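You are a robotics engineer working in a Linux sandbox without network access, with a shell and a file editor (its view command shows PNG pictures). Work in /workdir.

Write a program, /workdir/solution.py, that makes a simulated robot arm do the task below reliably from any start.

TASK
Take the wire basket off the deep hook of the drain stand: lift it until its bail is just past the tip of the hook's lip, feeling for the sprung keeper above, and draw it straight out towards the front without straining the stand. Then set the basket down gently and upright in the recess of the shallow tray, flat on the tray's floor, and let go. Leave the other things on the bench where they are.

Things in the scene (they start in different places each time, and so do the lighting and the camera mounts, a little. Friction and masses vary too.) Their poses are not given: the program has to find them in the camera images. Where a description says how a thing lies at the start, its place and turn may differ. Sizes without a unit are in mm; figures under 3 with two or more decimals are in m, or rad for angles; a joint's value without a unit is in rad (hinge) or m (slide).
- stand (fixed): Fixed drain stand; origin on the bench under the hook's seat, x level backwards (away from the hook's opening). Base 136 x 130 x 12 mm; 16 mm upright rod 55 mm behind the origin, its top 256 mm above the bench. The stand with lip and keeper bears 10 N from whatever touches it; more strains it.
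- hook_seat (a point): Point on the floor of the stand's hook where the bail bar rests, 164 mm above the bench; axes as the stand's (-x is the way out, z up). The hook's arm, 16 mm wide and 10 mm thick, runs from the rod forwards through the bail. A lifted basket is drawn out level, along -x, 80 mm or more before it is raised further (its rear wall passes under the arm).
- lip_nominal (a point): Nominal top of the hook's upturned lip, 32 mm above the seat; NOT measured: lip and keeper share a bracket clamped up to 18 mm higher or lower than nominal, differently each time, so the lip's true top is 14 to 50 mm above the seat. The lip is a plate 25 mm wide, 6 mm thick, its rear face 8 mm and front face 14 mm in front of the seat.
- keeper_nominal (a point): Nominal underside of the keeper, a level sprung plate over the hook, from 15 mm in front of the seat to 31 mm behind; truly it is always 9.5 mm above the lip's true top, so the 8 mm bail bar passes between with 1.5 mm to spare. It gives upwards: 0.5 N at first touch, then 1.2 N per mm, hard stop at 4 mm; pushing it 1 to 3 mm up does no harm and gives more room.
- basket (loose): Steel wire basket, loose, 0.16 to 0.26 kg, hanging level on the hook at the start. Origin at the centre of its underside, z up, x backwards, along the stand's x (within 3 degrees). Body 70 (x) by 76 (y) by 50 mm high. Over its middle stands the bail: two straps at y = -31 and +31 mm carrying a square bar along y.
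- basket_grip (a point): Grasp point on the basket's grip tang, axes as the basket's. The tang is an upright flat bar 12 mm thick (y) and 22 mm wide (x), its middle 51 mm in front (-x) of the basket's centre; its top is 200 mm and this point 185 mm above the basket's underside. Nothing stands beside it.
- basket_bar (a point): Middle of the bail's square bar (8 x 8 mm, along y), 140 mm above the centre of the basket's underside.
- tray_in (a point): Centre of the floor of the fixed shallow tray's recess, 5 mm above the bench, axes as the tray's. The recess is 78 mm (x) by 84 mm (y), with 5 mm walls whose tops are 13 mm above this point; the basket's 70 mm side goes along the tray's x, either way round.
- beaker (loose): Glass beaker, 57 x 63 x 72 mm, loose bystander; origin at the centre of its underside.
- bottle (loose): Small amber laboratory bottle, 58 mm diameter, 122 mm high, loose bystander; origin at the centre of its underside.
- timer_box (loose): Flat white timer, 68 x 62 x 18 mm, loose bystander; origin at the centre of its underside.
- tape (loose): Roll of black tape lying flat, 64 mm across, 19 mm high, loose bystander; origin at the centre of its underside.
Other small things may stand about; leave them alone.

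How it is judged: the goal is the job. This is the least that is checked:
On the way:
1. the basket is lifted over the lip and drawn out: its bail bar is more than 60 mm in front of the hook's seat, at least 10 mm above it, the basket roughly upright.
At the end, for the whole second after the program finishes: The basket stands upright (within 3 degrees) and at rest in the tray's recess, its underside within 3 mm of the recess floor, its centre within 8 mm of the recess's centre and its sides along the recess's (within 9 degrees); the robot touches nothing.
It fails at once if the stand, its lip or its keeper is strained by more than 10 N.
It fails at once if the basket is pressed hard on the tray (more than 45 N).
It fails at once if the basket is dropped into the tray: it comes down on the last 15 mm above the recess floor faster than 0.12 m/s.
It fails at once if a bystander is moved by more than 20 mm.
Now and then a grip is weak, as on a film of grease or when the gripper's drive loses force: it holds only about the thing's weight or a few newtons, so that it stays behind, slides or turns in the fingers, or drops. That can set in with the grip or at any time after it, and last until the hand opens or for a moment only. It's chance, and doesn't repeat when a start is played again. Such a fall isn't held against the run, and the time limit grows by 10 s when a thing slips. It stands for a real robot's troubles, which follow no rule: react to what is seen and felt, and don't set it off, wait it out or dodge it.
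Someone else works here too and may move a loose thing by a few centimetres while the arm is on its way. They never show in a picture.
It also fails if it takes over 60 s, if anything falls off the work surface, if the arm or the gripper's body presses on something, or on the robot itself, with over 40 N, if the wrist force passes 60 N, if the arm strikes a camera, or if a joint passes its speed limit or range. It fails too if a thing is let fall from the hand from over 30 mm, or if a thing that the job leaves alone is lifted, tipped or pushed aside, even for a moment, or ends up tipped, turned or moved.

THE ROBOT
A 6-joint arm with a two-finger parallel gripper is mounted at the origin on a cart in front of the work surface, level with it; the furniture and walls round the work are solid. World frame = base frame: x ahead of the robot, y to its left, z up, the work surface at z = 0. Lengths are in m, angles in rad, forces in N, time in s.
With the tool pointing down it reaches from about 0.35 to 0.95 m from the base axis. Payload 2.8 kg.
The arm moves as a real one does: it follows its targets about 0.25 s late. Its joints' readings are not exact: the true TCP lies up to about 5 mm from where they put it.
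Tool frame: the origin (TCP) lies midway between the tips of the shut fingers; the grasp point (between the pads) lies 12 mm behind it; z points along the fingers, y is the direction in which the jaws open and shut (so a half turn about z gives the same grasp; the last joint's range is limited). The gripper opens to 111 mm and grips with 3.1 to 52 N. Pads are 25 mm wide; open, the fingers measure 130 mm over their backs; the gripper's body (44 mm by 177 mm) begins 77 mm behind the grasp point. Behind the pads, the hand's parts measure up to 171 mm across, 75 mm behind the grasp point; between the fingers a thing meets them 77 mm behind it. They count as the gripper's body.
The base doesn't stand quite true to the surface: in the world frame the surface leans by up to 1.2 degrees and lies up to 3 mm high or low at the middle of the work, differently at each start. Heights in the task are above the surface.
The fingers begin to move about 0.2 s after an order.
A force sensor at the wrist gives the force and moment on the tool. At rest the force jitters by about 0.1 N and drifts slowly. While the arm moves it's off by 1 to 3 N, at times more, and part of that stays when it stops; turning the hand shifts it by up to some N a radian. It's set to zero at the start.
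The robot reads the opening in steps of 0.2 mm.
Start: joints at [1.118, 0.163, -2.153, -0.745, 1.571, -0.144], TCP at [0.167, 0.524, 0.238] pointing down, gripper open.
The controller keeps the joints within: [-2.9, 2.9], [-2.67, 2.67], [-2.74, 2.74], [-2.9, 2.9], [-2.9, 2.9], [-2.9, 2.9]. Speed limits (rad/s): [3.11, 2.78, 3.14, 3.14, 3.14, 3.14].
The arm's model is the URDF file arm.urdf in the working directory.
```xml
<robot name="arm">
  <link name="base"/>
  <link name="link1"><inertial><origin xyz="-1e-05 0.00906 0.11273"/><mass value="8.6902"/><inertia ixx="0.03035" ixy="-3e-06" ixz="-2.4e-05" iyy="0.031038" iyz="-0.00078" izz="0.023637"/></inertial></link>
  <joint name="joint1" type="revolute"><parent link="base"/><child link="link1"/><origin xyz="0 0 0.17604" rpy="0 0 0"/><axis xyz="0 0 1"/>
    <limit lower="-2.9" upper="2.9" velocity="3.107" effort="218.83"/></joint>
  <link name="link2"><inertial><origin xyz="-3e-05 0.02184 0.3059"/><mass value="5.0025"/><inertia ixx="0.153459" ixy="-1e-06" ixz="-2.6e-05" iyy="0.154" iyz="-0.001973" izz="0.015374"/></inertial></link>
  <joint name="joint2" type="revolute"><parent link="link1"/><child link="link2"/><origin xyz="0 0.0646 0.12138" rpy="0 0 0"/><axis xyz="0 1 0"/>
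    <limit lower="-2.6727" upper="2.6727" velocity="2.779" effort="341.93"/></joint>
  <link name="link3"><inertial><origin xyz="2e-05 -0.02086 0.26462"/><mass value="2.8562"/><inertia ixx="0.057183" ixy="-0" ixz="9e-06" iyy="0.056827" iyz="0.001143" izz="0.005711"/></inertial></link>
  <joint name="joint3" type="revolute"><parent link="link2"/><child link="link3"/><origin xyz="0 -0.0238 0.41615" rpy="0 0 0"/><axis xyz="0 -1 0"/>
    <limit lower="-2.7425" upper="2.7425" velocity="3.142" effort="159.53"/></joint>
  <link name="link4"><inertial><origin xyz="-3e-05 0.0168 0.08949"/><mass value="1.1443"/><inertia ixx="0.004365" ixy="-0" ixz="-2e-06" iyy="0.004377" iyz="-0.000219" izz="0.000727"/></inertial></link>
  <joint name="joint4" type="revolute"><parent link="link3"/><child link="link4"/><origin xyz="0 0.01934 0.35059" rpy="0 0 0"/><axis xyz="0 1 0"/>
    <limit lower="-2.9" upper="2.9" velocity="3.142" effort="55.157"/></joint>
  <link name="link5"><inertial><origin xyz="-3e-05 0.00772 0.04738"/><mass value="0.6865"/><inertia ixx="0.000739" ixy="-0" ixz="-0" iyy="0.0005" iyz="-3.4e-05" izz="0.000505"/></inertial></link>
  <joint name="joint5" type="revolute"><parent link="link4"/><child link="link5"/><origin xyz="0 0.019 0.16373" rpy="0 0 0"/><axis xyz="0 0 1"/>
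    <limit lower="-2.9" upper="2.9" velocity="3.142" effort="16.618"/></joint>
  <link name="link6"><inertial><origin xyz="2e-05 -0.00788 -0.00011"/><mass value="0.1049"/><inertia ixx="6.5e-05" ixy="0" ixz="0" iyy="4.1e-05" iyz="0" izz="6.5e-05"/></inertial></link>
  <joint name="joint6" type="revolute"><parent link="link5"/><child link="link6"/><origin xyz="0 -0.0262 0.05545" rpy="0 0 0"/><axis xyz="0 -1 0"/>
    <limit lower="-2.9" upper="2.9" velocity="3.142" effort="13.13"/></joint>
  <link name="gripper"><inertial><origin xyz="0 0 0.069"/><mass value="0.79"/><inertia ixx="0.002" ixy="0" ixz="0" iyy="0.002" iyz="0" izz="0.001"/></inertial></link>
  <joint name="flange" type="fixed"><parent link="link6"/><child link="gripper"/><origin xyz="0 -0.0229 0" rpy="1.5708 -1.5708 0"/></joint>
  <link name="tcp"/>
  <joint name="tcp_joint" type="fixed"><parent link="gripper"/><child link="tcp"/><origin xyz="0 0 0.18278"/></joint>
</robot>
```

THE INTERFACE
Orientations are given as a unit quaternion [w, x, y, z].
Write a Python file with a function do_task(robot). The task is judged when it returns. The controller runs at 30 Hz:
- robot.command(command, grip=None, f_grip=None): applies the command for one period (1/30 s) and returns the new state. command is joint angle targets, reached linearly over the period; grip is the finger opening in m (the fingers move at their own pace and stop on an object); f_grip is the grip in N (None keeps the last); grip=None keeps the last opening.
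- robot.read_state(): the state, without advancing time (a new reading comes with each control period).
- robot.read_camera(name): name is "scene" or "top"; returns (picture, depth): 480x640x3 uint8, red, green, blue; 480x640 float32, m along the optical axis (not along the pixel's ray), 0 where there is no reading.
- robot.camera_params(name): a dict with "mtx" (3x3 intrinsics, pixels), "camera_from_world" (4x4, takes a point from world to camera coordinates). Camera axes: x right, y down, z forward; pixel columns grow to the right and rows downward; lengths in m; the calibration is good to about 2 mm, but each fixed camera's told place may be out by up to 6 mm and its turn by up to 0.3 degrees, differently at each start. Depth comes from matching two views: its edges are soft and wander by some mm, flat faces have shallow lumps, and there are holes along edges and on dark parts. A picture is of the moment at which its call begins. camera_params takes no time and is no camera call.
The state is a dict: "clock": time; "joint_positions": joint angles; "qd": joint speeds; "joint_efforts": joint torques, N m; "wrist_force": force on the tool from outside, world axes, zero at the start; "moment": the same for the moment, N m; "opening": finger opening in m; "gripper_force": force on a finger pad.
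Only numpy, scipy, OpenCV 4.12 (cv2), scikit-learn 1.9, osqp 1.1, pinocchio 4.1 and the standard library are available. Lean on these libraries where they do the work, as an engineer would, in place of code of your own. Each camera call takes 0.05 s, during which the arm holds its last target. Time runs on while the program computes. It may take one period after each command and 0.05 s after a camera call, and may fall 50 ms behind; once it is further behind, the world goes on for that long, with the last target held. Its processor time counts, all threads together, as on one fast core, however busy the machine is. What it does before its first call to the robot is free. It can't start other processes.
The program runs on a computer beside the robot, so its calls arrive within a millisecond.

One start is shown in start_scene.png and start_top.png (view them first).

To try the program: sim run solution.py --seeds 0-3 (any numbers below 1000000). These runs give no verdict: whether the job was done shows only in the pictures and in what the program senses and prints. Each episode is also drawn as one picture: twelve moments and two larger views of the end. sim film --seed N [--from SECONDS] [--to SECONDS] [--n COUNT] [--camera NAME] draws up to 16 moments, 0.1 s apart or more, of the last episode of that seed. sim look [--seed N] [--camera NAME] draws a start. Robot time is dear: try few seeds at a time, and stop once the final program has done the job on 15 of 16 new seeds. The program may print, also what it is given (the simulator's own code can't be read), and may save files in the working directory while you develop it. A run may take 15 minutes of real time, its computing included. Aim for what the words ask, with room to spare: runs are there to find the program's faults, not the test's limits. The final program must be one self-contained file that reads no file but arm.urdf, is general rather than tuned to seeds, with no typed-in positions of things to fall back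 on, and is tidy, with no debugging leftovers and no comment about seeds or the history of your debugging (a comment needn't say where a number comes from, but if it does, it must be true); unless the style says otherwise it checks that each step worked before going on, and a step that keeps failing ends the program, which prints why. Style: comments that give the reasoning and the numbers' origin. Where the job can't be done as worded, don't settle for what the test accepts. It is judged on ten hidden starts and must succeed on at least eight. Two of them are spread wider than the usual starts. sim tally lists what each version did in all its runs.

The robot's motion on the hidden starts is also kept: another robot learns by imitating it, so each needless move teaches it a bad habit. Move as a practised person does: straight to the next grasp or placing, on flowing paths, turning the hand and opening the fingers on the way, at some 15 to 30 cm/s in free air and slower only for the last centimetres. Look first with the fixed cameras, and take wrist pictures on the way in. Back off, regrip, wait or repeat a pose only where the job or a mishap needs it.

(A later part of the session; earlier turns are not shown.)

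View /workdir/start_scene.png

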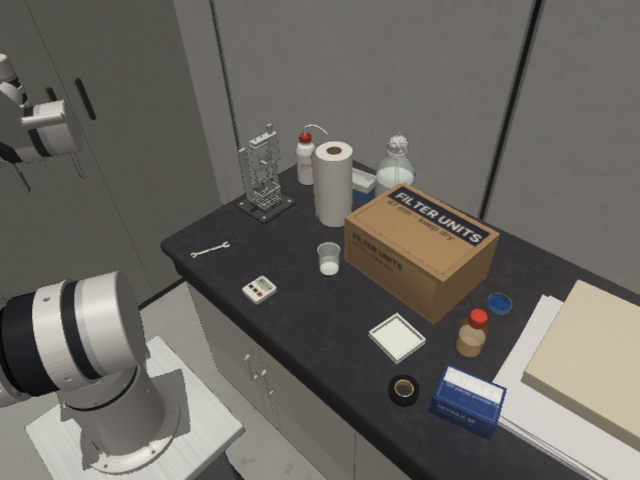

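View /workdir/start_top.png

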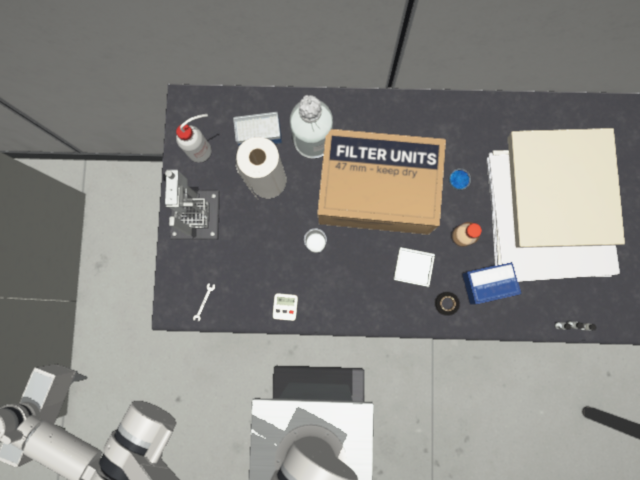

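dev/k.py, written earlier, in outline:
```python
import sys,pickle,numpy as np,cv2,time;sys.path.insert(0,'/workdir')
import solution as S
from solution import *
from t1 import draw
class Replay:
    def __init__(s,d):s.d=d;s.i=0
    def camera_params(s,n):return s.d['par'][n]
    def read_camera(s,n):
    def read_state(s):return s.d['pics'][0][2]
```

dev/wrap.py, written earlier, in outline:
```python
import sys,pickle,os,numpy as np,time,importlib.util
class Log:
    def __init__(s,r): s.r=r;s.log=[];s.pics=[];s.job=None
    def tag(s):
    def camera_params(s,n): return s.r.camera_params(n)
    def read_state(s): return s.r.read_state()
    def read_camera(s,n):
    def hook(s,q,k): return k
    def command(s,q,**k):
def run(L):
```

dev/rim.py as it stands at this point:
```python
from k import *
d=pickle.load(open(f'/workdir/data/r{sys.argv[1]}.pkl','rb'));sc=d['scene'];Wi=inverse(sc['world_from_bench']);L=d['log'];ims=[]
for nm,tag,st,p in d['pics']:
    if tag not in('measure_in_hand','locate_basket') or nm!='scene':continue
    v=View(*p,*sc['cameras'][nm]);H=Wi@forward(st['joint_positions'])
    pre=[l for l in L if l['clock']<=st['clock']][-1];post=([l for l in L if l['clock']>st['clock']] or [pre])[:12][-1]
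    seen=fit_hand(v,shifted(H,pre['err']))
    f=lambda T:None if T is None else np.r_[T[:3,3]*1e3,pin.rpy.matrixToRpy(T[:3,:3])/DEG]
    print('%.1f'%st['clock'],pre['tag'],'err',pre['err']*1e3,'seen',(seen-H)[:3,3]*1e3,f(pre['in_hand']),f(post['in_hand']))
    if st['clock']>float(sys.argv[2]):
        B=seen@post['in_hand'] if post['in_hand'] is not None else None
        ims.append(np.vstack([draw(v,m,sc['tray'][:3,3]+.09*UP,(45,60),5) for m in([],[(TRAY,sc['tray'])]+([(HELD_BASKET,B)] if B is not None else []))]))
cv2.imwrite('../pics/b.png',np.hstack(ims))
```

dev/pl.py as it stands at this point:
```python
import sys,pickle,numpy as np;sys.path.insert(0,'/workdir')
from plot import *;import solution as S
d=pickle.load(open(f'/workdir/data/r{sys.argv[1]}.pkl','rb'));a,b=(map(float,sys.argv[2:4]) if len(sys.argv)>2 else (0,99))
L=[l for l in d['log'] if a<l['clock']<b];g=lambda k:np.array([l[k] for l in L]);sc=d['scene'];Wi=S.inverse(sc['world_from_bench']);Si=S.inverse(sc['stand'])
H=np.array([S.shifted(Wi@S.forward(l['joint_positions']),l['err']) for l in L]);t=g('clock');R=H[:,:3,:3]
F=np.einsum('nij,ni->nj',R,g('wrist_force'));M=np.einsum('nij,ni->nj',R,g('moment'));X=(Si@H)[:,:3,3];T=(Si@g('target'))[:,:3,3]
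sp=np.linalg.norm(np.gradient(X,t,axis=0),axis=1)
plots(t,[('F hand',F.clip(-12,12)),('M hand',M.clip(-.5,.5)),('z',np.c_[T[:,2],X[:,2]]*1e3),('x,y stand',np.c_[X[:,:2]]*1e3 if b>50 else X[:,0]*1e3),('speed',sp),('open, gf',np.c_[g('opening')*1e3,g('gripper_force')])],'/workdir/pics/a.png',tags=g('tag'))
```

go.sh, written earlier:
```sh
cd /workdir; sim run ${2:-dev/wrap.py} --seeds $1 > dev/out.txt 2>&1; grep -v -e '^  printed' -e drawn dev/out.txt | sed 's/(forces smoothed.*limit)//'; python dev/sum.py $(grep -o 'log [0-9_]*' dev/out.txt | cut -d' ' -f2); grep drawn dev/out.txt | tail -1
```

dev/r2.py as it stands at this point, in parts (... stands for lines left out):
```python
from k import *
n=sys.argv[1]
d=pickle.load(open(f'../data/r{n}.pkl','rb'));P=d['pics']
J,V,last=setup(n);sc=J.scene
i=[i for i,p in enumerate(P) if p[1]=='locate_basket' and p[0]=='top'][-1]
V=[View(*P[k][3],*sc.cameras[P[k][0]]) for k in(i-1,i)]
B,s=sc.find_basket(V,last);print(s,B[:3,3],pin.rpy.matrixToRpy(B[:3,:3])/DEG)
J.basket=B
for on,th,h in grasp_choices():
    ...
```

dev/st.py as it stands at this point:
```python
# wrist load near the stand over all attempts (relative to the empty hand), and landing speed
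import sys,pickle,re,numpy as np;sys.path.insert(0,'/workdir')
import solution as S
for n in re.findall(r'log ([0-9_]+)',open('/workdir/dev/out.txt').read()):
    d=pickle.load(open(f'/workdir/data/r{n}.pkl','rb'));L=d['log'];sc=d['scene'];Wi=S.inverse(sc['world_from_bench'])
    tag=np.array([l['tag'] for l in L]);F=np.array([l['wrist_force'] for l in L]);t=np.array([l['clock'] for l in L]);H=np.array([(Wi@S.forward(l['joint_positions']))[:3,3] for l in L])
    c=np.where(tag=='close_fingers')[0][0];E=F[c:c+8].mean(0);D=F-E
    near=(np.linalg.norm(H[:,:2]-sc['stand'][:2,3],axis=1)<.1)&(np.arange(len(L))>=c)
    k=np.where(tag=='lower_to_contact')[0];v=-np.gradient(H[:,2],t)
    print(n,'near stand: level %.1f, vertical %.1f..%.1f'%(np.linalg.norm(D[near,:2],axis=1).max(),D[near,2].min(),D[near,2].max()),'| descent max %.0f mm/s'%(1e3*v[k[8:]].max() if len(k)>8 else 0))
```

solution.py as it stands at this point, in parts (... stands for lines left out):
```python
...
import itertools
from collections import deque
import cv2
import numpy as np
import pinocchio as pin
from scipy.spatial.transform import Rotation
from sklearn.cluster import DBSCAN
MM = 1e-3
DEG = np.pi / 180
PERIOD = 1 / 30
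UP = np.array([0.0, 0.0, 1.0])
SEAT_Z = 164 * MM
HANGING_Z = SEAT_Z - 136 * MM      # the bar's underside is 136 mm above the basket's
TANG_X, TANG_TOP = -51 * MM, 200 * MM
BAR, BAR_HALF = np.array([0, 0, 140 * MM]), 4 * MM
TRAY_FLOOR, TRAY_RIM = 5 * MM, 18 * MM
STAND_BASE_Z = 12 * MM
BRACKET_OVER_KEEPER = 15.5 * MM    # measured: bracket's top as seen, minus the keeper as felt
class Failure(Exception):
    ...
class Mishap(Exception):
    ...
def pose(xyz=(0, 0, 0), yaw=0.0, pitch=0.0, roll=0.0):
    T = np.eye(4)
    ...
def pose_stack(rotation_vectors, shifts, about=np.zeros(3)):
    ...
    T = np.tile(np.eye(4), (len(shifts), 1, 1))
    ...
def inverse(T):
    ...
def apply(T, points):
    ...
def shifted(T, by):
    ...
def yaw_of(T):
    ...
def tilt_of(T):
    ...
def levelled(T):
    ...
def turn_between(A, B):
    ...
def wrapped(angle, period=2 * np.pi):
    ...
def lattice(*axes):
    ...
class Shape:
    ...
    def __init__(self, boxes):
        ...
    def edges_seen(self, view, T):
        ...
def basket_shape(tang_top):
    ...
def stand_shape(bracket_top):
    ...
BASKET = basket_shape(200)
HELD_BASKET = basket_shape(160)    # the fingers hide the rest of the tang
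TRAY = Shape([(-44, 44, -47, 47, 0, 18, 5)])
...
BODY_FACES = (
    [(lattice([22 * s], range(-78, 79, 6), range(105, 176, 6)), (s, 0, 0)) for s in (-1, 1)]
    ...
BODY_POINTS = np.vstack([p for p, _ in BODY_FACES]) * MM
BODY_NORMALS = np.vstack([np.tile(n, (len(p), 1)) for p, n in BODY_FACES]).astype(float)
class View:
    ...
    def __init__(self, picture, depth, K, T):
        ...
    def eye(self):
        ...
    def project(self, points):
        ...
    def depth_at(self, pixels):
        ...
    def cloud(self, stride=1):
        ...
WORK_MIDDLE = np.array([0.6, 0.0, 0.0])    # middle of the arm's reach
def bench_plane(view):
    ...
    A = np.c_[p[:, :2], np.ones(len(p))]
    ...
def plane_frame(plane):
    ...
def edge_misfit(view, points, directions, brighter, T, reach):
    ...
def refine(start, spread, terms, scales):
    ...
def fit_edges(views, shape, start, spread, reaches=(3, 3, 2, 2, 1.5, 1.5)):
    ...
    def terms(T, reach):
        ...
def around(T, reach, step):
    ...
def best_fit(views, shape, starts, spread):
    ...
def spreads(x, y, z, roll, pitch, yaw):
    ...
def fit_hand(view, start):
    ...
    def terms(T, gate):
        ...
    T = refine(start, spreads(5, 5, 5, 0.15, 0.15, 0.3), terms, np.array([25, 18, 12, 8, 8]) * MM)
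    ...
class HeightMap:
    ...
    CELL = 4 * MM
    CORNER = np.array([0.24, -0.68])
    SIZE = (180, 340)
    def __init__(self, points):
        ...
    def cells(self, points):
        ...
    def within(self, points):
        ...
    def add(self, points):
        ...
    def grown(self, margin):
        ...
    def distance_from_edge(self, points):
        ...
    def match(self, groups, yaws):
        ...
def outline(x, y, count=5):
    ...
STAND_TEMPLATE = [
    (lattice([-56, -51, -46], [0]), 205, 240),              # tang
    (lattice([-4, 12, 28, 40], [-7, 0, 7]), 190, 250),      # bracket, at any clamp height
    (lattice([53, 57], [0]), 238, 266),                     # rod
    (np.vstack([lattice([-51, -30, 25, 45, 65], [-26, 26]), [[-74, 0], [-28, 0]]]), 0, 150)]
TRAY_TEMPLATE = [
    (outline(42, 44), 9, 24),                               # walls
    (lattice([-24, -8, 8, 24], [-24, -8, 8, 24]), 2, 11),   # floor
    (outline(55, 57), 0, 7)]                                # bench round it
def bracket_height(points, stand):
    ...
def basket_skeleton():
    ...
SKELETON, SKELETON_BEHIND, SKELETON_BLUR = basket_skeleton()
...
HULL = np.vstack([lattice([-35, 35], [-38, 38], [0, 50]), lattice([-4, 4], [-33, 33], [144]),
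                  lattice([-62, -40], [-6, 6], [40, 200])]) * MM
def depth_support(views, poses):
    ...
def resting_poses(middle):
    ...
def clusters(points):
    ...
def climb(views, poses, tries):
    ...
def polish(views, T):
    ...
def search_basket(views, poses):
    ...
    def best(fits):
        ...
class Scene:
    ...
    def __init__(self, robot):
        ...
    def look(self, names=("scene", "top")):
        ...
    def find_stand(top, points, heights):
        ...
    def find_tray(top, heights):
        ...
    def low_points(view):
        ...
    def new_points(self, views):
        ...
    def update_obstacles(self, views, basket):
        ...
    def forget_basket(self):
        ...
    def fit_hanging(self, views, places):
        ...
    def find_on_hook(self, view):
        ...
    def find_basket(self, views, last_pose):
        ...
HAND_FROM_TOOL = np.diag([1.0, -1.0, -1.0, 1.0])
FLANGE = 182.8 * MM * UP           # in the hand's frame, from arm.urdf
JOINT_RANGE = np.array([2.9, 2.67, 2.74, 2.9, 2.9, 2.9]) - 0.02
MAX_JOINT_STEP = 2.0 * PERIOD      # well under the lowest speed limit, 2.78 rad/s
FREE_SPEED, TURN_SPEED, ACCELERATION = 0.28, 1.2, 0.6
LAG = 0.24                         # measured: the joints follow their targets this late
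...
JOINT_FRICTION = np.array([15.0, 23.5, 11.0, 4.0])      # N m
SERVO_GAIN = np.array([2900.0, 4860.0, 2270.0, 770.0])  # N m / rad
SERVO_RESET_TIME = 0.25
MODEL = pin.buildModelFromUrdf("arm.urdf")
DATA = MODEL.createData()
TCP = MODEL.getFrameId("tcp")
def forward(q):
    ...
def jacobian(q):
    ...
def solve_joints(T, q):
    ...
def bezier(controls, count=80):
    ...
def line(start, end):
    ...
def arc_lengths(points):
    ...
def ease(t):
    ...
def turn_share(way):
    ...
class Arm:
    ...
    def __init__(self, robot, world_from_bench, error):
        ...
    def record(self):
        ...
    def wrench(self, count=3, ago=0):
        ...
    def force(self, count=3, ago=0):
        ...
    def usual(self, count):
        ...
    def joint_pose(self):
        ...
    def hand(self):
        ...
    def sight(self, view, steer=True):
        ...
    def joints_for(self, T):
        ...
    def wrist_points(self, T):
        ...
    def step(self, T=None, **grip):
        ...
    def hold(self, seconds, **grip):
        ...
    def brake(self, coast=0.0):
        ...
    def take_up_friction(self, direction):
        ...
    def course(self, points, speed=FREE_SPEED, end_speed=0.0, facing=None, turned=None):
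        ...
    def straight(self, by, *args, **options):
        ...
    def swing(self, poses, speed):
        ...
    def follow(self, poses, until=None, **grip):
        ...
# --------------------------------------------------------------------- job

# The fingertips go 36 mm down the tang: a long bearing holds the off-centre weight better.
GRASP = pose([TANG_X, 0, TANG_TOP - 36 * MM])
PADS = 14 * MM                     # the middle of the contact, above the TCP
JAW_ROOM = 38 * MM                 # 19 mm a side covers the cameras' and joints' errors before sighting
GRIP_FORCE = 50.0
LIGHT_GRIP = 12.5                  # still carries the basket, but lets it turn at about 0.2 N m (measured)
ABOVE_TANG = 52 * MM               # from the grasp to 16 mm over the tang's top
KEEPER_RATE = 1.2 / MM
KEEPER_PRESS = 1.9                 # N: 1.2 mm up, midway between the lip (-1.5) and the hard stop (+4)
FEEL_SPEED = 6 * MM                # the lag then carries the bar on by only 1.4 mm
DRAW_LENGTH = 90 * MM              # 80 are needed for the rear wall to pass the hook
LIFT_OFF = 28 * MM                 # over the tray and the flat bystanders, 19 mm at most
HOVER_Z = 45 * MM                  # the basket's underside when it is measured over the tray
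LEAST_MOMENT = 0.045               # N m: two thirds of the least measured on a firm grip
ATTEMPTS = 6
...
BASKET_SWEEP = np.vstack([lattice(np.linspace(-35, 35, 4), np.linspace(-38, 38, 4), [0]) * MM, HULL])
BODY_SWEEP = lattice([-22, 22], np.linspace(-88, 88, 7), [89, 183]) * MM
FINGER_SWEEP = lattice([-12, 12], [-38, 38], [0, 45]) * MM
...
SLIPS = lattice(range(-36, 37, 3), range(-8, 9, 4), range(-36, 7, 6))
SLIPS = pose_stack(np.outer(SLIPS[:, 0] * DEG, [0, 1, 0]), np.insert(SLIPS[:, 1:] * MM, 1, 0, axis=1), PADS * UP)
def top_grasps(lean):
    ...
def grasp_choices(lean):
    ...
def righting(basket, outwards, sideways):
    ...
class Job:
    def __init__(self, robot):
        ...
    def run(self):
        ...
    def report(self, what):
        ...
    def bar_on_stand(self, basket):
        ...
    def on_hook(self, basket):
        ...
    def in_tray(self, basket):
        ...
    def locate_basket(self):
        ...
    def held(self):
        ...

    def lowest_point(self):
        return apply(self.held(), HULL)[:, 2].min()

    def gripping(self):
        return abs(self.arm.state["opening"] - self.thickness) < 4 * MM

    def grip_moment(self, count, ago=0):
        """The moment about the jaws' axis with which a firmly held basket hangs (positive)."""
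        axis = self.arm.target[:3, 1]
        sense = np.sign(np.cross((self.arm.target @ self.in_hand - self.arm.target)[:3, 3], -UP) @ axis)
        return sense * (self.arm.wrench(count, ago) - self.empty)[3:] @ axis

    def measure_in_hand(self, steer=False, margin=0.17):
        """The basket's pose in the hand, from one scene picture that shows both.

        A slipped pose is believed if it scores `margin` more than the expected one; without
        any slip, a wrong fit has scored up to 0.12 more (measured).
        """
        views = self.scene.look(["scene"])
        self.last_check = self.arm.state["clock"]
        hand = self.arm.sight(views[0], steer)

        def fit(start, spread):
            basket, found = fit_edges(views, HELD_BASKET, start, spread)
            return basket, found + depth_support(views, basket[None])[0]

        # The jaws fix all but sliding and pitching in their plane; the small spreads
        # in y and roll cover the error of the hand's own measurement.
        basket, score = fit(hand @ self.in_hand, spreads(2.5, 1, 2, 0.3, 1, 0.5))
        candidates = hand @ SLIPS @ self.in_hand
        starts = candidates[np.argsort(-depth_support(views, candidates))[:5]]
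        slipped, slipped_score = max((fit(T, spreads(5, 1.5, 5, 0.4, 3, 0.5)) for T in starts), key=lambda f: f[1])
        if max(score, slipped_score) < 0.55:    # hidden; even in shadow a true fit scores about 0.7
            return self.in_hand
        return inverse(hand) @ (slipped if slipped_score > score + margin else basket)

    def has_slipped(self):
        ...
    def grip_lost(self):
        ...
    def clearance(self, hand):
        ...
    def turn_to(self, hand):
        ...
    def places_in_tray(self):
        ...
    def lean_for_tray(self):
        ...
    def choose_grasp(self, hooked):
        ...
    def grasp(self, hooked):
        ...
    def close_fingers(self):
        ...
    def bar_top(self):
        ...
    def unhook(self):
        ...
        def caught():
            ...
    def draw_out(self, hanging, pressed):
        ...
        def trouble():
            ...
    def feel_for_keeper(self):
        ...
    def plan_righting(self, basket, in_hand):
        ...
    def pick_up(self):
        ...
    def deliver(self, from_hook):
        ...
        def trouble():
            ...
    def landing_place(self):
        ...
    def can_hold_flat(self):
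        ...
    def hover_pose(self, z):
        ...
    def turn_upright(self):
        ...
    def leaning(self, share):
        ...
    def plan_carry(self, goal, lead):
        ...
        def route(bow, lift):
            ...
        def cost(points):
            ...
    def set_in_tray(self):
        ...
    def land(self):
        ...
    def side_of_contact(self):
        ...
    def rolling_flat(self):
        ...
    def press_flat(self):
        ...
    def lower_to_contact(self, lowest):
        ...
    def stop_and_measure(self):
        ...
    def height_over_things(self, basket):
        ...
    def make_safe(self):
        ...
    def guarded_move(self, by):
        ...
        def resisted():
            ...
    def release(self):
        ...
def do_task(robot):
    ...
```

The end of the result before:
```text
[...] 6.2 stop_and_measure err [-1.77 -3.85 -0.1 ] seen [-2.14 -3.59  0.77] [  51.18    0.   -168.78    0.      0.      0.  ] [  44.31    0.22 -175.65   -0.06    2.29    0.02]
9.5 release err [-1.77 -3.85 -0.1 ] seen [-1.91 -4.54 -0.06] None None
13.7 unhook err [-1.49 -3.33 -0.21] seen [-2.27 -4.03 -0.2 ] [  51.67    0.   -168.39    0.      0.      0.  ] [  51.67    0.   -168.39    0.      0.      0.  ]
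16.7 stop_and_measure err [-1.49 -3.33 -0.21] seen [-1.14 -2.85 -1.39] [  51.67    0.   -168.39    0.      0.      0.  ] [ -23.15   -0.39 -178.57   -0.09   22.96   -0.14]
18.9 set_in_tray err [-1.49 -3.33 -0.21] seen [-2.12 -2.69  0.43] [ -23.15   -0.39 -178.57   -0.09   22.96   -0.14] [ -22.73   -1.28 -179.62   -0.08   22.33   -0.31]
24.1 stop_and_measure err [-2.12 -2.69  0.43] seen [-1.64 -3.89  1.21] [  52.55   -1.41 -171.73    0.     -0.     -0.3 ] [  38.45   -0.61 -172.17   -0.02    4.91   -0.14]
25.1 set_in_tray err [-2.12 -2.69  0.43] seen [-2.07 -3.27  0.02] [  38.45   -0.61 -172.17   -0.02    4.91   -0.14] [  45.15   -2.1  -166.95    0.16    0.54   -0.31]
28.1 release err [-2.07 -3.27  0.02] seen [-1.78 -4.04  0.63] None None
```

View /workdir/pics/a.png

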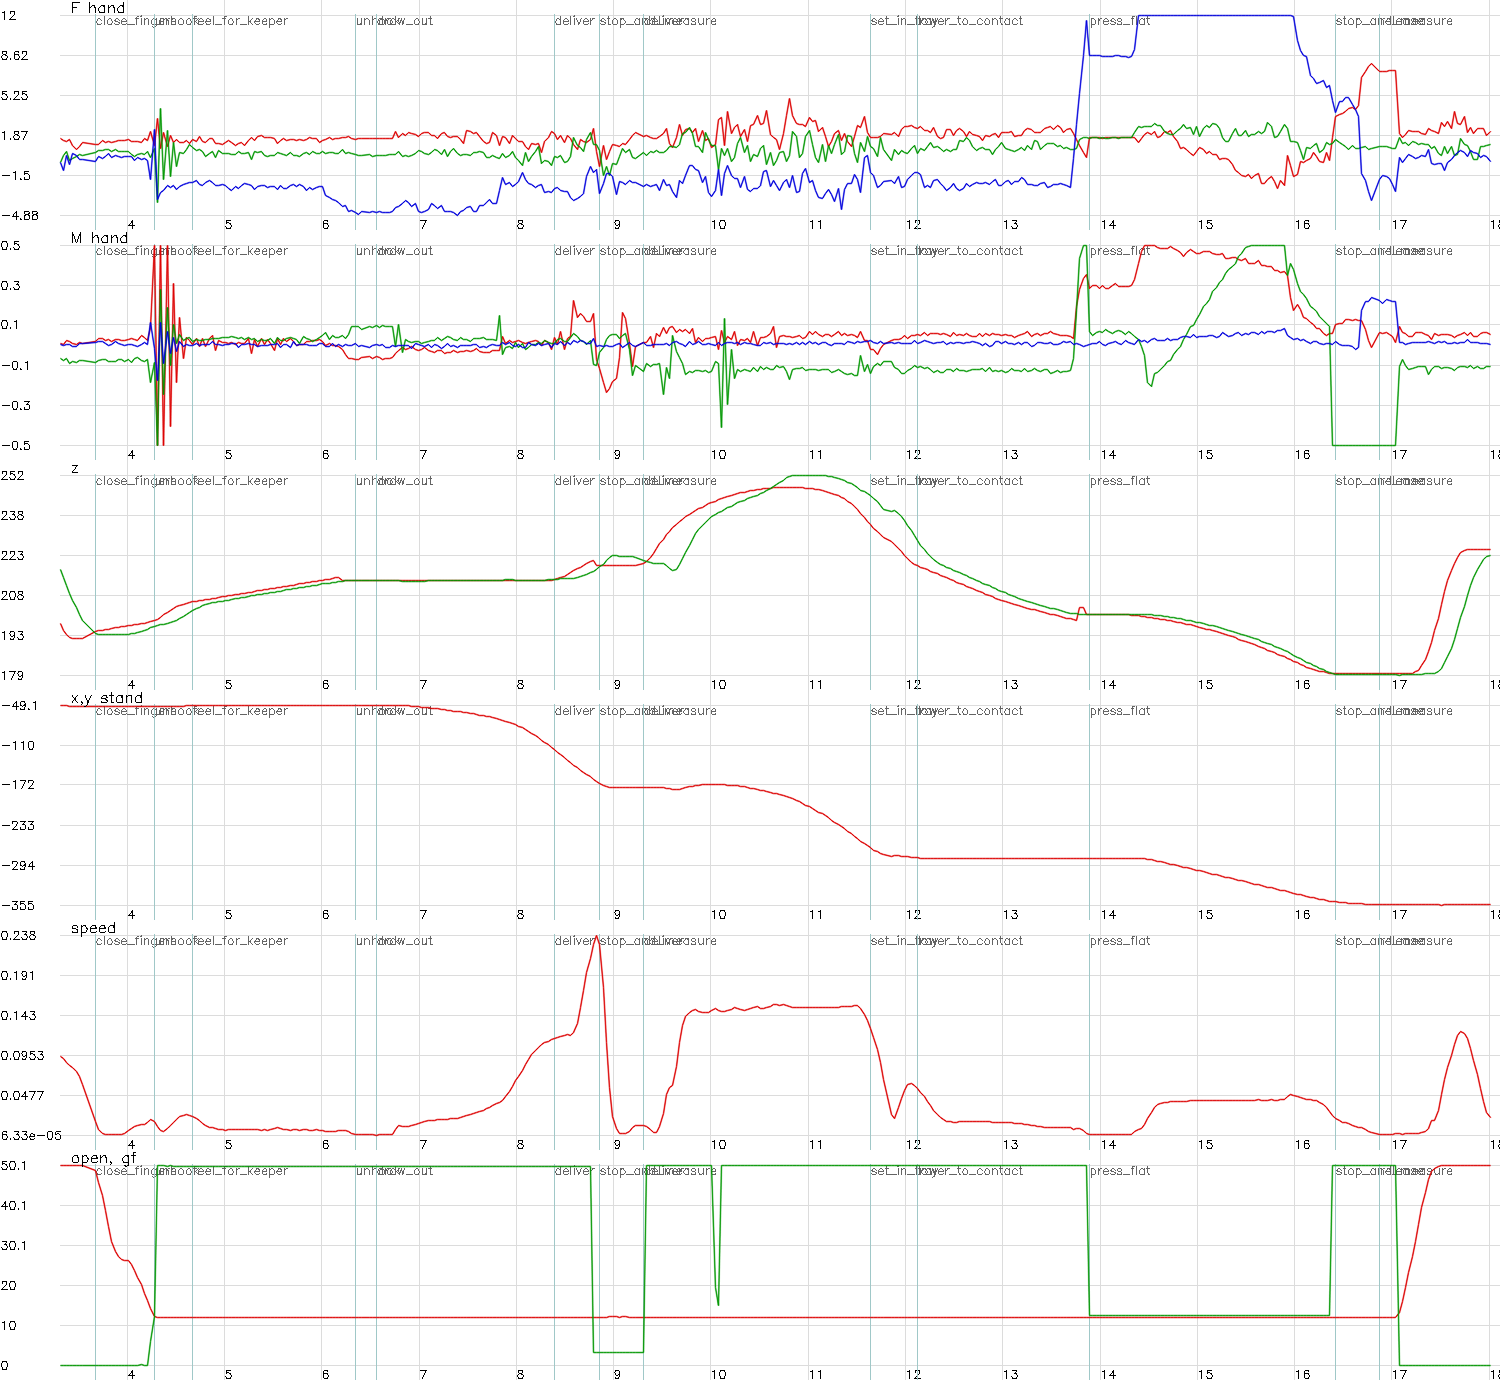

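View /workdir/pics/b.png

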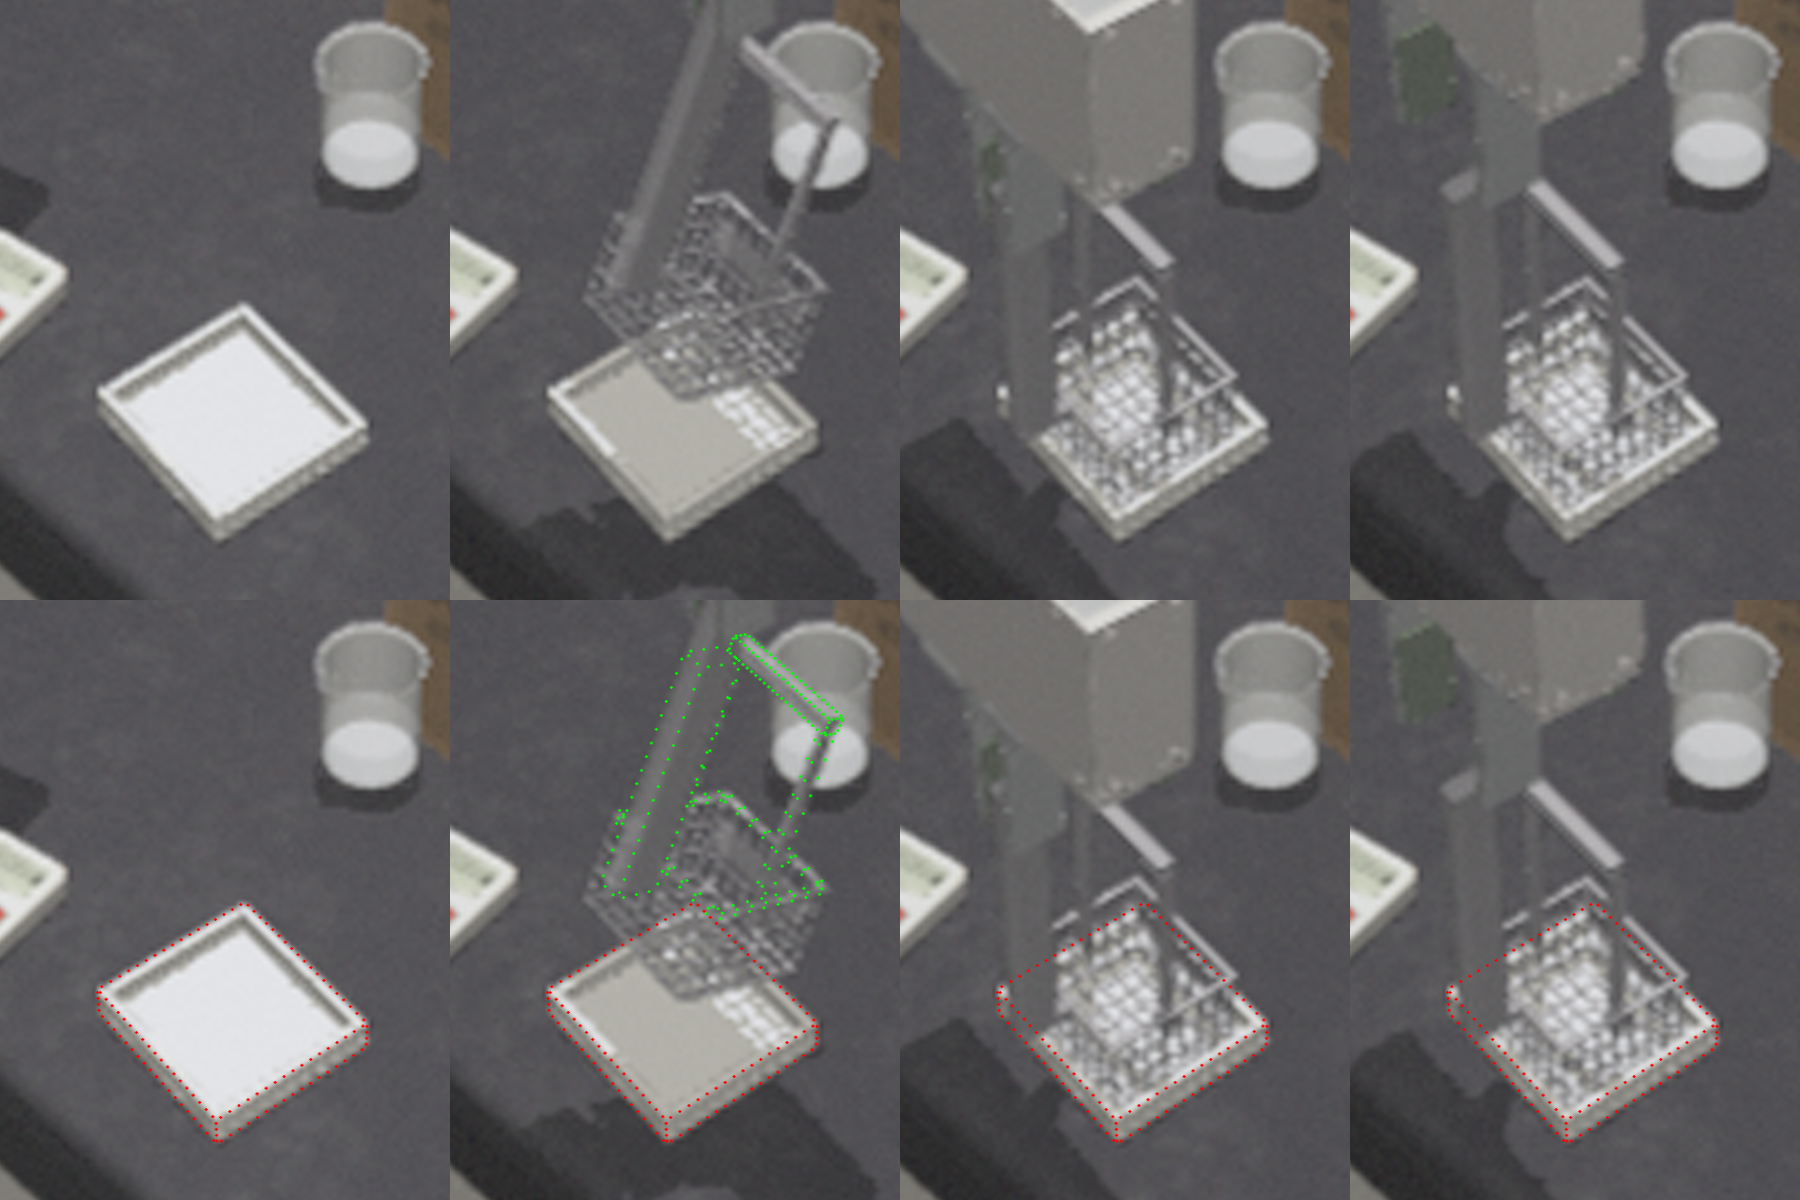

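```bash
cd /workdir && python - <<'E'
s=open('solution.py').read()
a="LIGHT_GRIP = 12.5                  # still carries the basket, but lets it turn at about 0.2 N m (measured)"
b="LIGHT_GRIP = 10.0                  # carries the basket, but lets it turn, or slide at about twice this (measured)"
assert a in s;open('solution.py','w').write(s.replace(a,b))
E
cd dev; python - <<'E'
from k import *
for n in ('16343_914','16344_913','16355_917'):
    d=pickle.load(open(f'../data/r{n}.pkl','rb'));J=Job(Replay(d));print(n,'min q3 %.3f'%min(l['cmd'][2] for l in d['log']),J.lean_for_tray()/DEG,J.arm.joints_for(J.places_in_tray()[0]@GRASP))
for x in(.37,.385,.40,.42):
  r=[]
  for y,yaw in itertools.product((.05,0,-.1,-.2,-.4),(-40,0,40)):
    J.scene.tray=pose([x,y,0],yaw*DEG);l=J.lean_for_tray();r.append('%2d%s'%(round(l/DEG),' ' if J.arm.joints_for(J.places_in_tray()[0]@top_grasps(l)[0]) is not None else '!'))
  print(x,' '.join(r))
E
cat > lean.py <<'E'
# development: force the largest lean of the grasp
import sys;sys.path.insert(0,'/workdir/dev')
import wrap
wrap.S.Job.lean_for_tray=lambda self:12*wrap.S.DEG
def do_task(robot): wrap.do_task(robot)
E
cd ..; bash dev/go.sh 302,215 dev/lean.py; python dev/st.py
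```

```text
16343_914 min q3 -2.675 0.0 [-0.45 -0.05 -2.67 -1.04  1.56 -0.32]
16344_913 min q3 -2.651 4.0 [-0.54  0.   -2.71 -1.15  1.56 -0.19]
16355_917 min q3 -2.555 0.0 [-0.62  0.13 -2.54 -1.1   1.58 -0.85]
0.37 12  12  12  12  12   0! 12  12  12   4   4   0   0   0   0 
0.385  8   8  12   8  12  12   8   8   8   4   0   0   0   0   0 
0.4  8   8   8   8   8   8   4   8   4   0   0   0   0   0   0 
0.42  0   4   4   4   4   4   4   4   0   0   0   0   0   0   0 
seed 302: ran (24.1 s, 0.47 s of it while the program computed)
  peaks : {'wrist_N': 14.78, 'joint_speed': 0.22}
    6.2 s: the basket has slipped in the fingers
    The basket stands in the tray.
    final (mm) [-1.3  0.9  5.2] tilt 0.1 yaw -1.0 | stand [0.61 0.28] 8 keeper 219 tray [ 0.41 -0.15] -15
    log 16424_86
seed 215: ran (52.27 s, 0.4 s of it while the program computed)
  peaks : {'wrist_N': 2.37, 'joint_speed': 0.22}
    6.5 s: the basket has slipped in the fingers
    15.0 s: the basket has slipped in the fingers
    23.6 s: the basket has slipped in the fingers
    30.7 s: the basket has slipped in the fingers
    37.2 s: the basket has slipped in the fingers
    46.0 s: the basket has slipped in the fingers
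    Stopped: the basket is not in the tray after 6 attempts
    final (mm) [  43.3 -266.9   28. ] tilt 0.0 yaw 37.8 | stand [0.49 0.03] 18 keeper 219 tray [ 0.45 -0.24] -19
    log 16470_87
2 run
16424_86 close: up push 0.4 side 2.4 | keeper+draw: down 0.3 side 0.3 | land 16.9 T 22.6 pics 28
16470_87 close: up push 0.2 side 2.9 | keeper+draw: down 0.2 side 0.5 | land 3.9 T 50.8 pics 28
seed 302 drawn, picture: /workdir/pics/film_96_302.png
16424_86 near stand: level 5.1, vertical -5.2..1.1 | descent max 18 mm/s
16470_87 near stand: level 4.6, vertical -2.8..2.1 | descent max 0 mm/s
```

```bash
cd /workdir && python - <<'E'
s=open('solution.py').read()
i=s.index('    def grip_moment(');j=s.index('    def measure_in_hand(')
s=s[:i]+'''    def grip_moment(self, count, ago=0):
        """The moment about the jaws' axis with which a firmly held basket hangs (positive)."""
        hand, load = self.arm.target, self.arm.wrench(count, ago) - self.empty
        axis = hand[:3, 1]
        sense = np.sign(np.cross((hand @ self.in_hand - hand)[:3, 3], -UP) @ axis)
        # The sensor's moment is about the flange, which is not over the pads if the hand leans.
        offset = hand[:3, :3] @ (FLANGE - PADS * UP)
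        return sense * (load[3:] + np.cross(offset, load[2] * UP)) @ axis

'''+s[j:]
open('solution.py','w').write(s)
E
bash dev/go.sh 302,215 dev/lean.py; python dev/st.py; cd dev; python rim.py $(grep -o 'log [0-9_]*' out.txt | head -1| cut -d' ' -f2) 8;  python pl.py $(grep -o 'log [0-9_]*' out.txt | tail -1| cut -d' ' -f2) 2.5 30
```

View /workdir/pics/a.png

View /workdir/pics/b.png

```text
seed 302: ran (15.53 s, 0.4 s of it while the program computed)
  peaks : {'wrist_N': 14.94, 'joint_speed': 0.21}
    The basket stands in the tray.
    final (mm) [-1.2  0.9  5.2] tilt 0.1 yaw -0.7 | stand [0.61 0.28] 8 keeper 219 tray [ 0.41 -0.15] -15
    log 16502_163
seed 215: ran (15.26 s, 0.34 s of it while the program computed)
  peaks : {'wrist_N': 12.74, 'joint_speed': 0.22}
    The basket stands in the tray.
    final (mm) [-1.9  0.8  5.8] tilt 0.2 yaw -0.9 | stand [0.49 0.03] 18 keeper 219 tray [ 0.45 -0.24] -19
    log 16503_164
2 run
16502_163 close: up push 0.4 side 2.4 | keeper+draw: down 2.8 side 1.2 | land 17.0 T 14.1 pics 12
16503_164 close: up push 0.2 side 2.9 | keeper+draw: down 2.3 side 1.3 | land 14.8 T 13.9 pics 13
seed 302 drawn, picture: /workdir/pics/film_98_302.png
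16502_163 near stand: level 2.4, vertical -5.3..0.3 | descent max 18 mm/s
16503_164 near stand: level 3.0, vertical -4.3..0.3 | descent max 18 mm/s
6.9 unhook err [-3.82 -2.52 -3.41] seen [-3.23 -2.39 -4.08] [  87.36    0.   -153.85   -0.    -12.      0.  ] [  87.36    0.   -153.85   -0.    -12.      0.  ]
10.1 deliver err [-3.82 -2.52 -3.41] seen [-3.53 -0.14 -2.36] [  87.36    0.   -153.85   -0.    -12.      0.  ] [  87.36    0.   -153.85   -0.    -12.      0.  ]
10.3 deliver err [-3.82 -2.52 -3.41] seen [-3.72 -0.65 -1.65] [  87.36    0.   -153.85   -0.    -12.      0.  ] [  87.36    0.   -153.85   -0.    -12.      0.  ]
10.8 set_in_tray err [-3.82 -2.52 -3.41] seen [-3.09 -0.38 -1.77] [  87.36    0.   -153.85   -0.    -12.      0.  ] [  85.57   -0.52 -156.09    0.06  -11.83   -0.38]
14.1 release err [-3.09 -0.38 -1.77] seen [-3.37 -0.39 -1.38] None None
```

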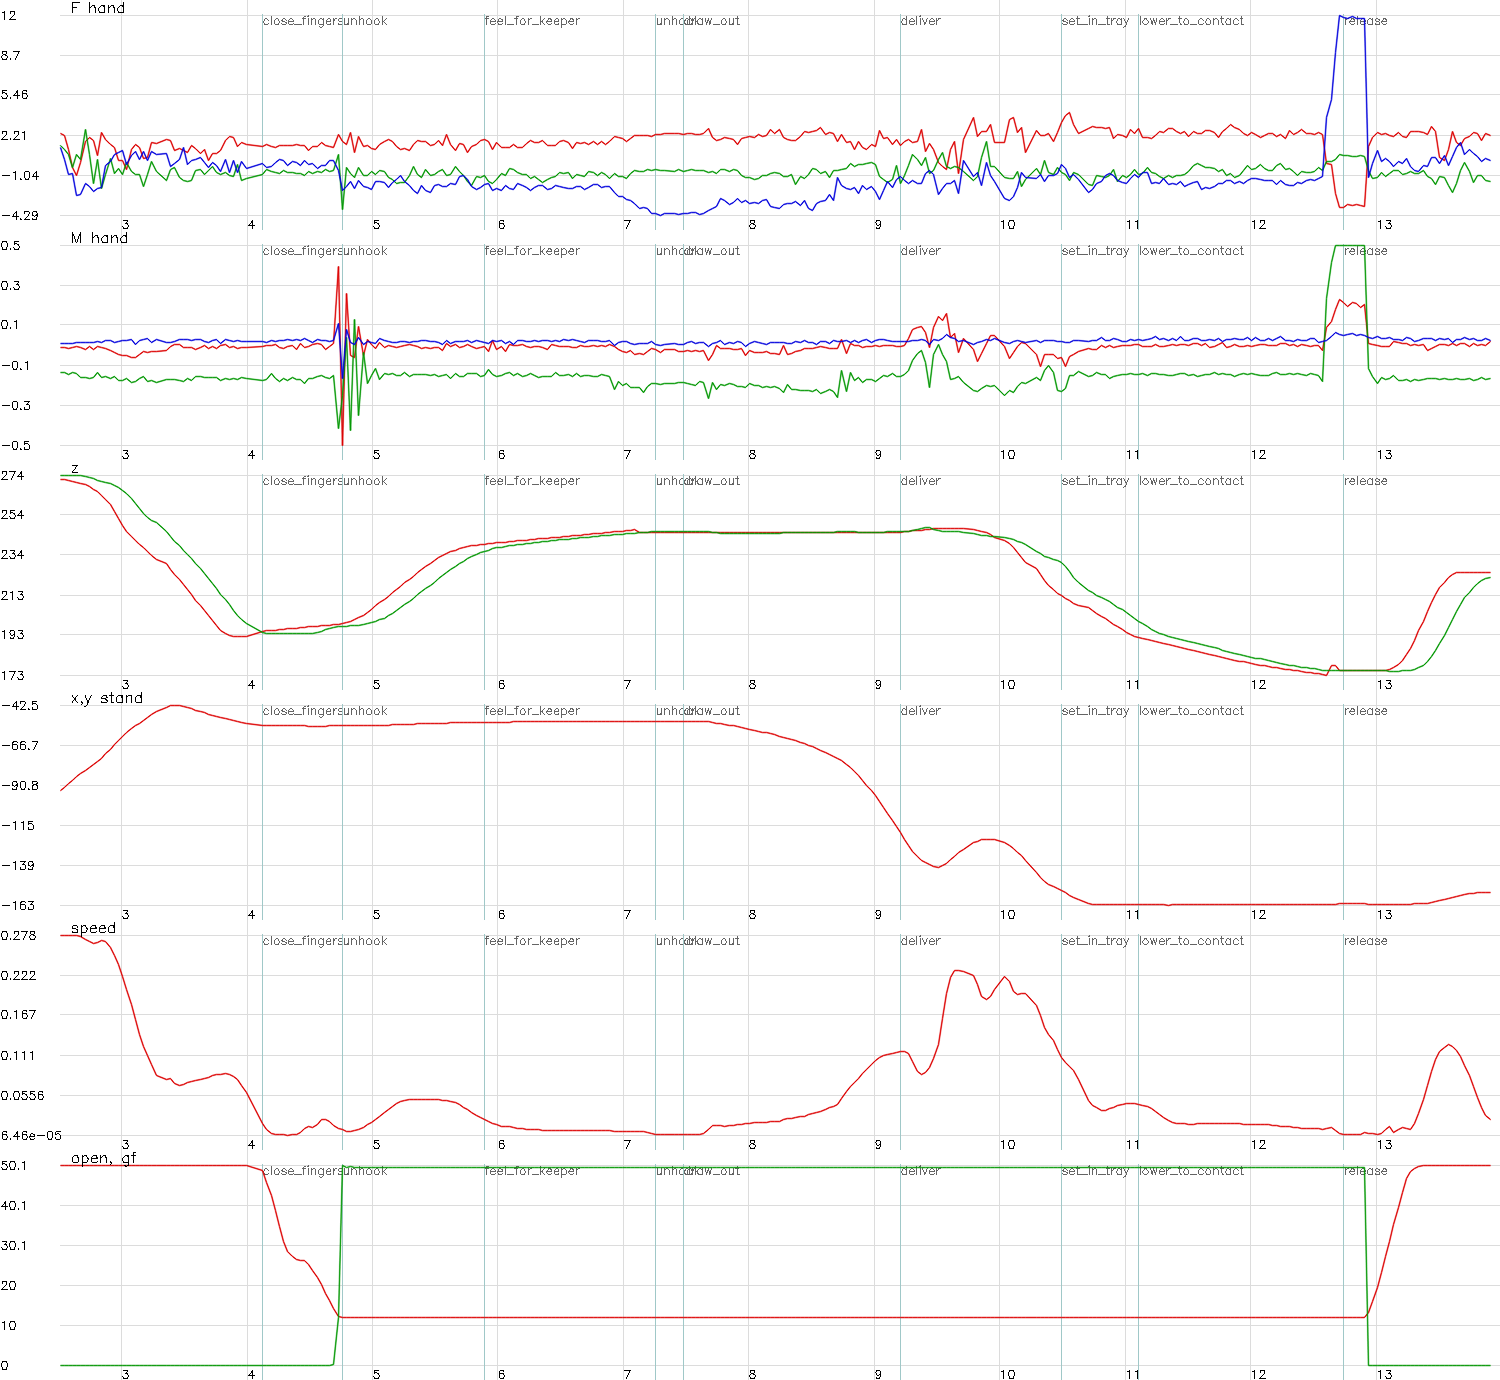

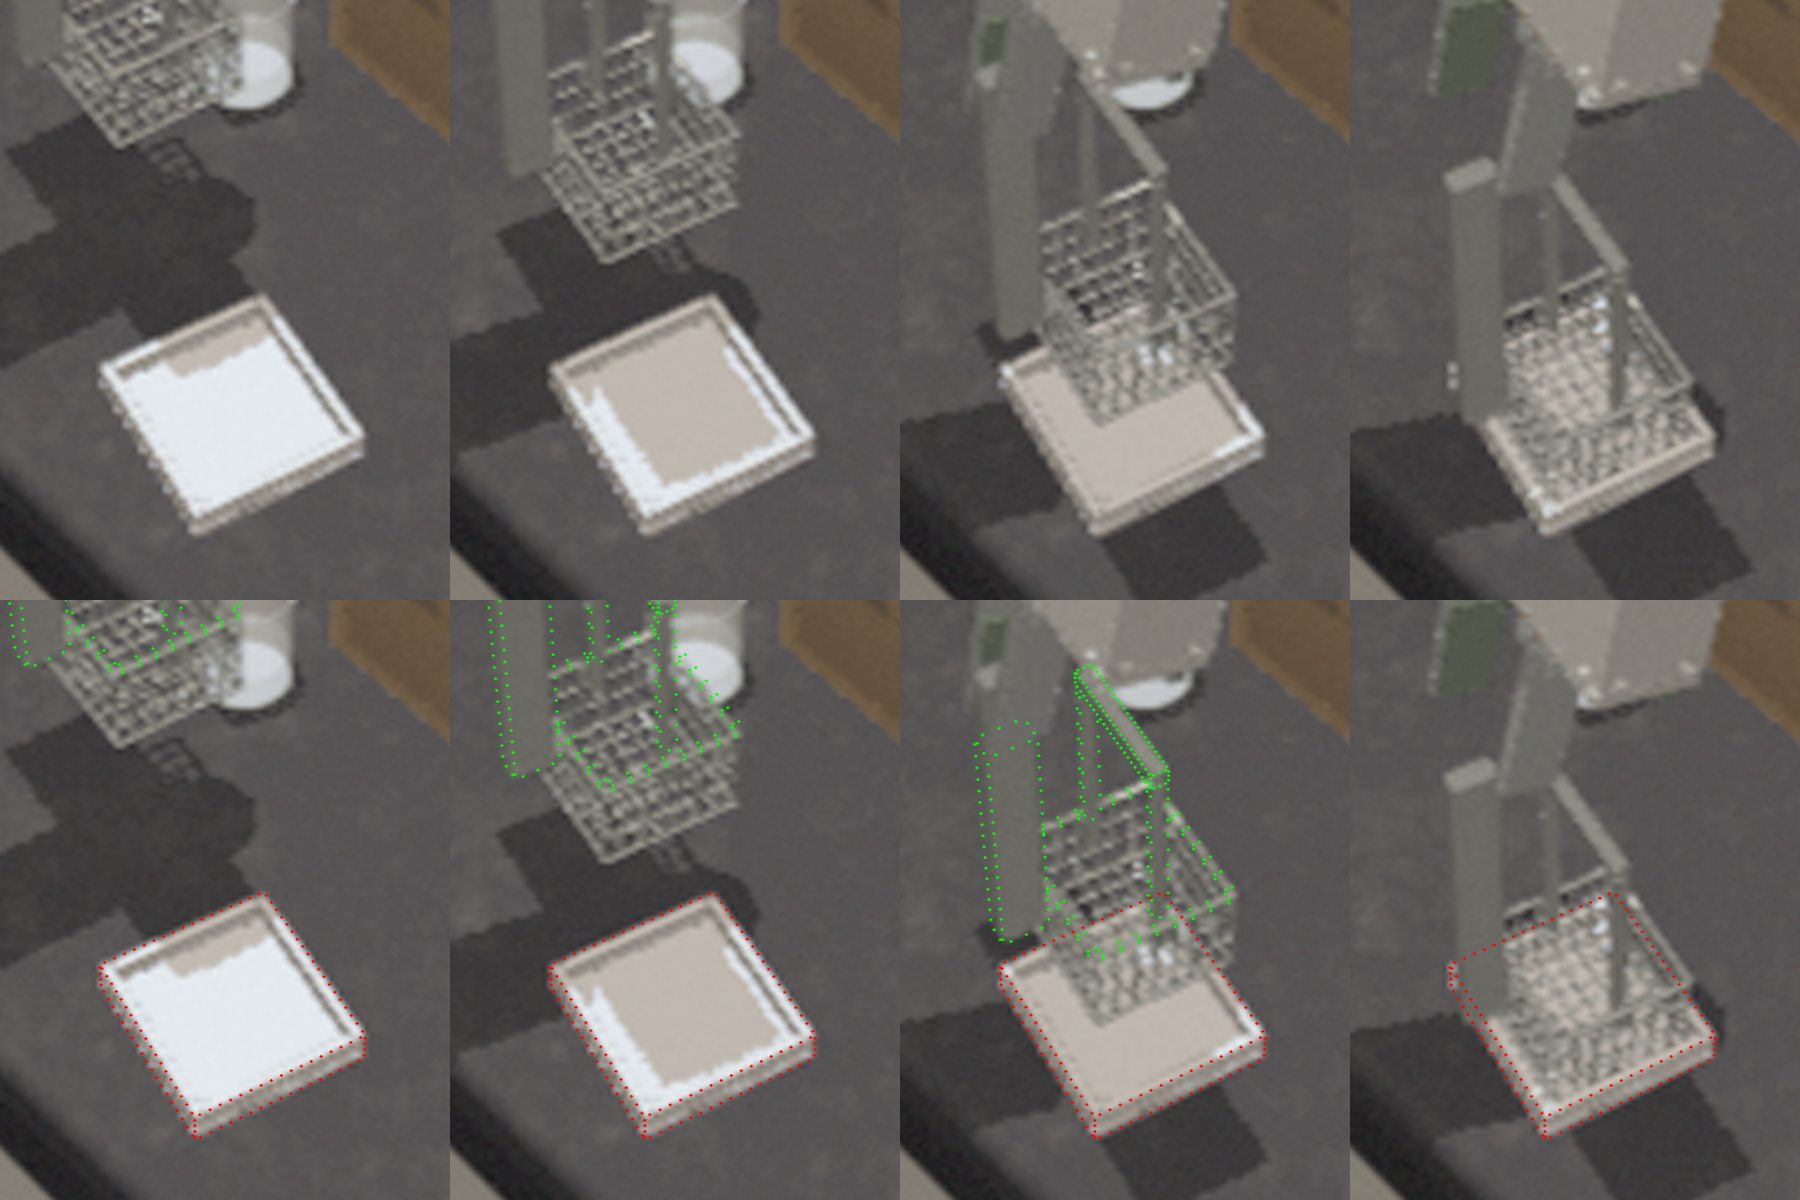

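```bash
cd /workdir/dev && python - <<'E'
from k import *
import glob
R={}
for f in sorted(glob.glob('../data/r*.pkl')):
    try:d=pickle.load(open(f,'rb'));sc=d['scene'];sc['stand']
    except Exception:continue
    L=[l for l in d['log'] if l['tag'] in('draw_out','deliver')]
    if not L:continue
    m=min(L,key=lambda l:l['cmd'][2]);k=tuple(sc['stand'][:2,3].round(2))
    if k not in R:R[k]=(m['cmd'][2],f[-13:-4],m['tag'],m['target'][:3,3],sc['stand'][:2,3],round(yaw_of(sc['stand'])/DEG),round(sc['keeper_z']*1e3),sc['tray'][:2,3])
for r in sorted(R.values(),key=lambda r:r[0])[:12]:print('%.2f'%r[0],*r[1:])
A=np.array([[*r[4],r[5]] for r in R.values()]);print(len(A),A.min(0),A.max(0));print(A[np.argsort(A[:,1])].T)
E
```

```text
-2.63 16089_650 deliver [ 0.36 -0.12  0.21] [0.6  0.34] 0 202 [ 0.41 -0.14]
-2.63 /r14260_7 deliver [0.37 0.05 0.2 ] [0.51 0.16] 15 190 [ 0.47 -0.17]
-2.60 14323_133 deliver [0.36 0.07 0.23] [0.5  0.12] 19 204 [ 0.47 -0.25]
-2.59 14728_702 deliver [ 0.37 -0.14  0.21] [0.58 0.18] 4 199 [ 0.42 -0.13]
-2.59 r15650_21 deliver [ 0.35 -0.04  0.24] [0.49 0.03] 18 219 [ 0.45 -0.24]
-2.58 15981_465 deliver [0.38 0.02 0.23] [0.53 0.11] -3 207 [ 0.45 -0.18]
-2.58 15560_849 deliver [0.37 0.06 0.23] [0.51 0.17] 7 195 [ 0.47 -0.26]
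-2.57 15970_464 deliver [ 0.37 -0.03  0.23] [0.58 0.1 ] 21 189 [ 0.44 -0.1 ]
-2.57 13901_623 deliver [0.38 0.09 0.23] [0.53 0.17] -1 191 [ 0.5  -0.09]
-2.57 14543_472 deliver [0.35 0.12 0.24] [0.5  0.13] 2 214 [ 0.46 -0.16]
-2.57 16095_687 deliver [ 0.41 -0.01  0.22] [0.58 0.12] 7 190 [ 0.49 -0.17]
-2.57 r14248_10 deliver [0.35 0.05 0.26] [0.51 0.14] -11 224 [ 0.46 -0.14]
43 [  0.49   0.03 -11.  ] [ 0.63  0.36 21.  ]
[[  0.49   0.58   0.53   0.58   0.5    0.5    0.57   0.53   0.51   0.57   0.59   0.51   0.56   0.51   0.54   0.53   0.58   0.52   0.58   0.58   0.59   0.58   0.59   0.57   0.59   0.59   0.56   0.62   0.59   0.62   0.58
    0.6    0.61   0.58   0.62   0.59   0.63   0.6    0.58   0.6    0.55   0.6    0.56]
 [  0.03   0.1    0.11   0.12   0.12   0.13   0.13   0.14   0.14   0.14   0.15   0.16   0.16   0.17   0.17   0.17   0.17   0.17   0.18   0.2    0.2    0.21   0.23   0.23   0.24   0.25   0.25   0.25   0.26   0.28   0.28
    0.28   0.28   0.3    0.31   0.31   0.31   0.31   0.32   0.32   0.33   0.34   0.36]
 [ 18.    21.    -3.     7.    19.     2.     9.    -9.   -11.    -9.    -2.    15.    10.     7.     0.    -1.    -9.    20.     4.     9.    -9.    -6.   -10.    -8.    10.     6.    14.    19.    -8.    18.    16.
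   -6.     1.     2.    11.     2.     8.    14.    10.    -4.    16.     0.    -6.  ]]
```

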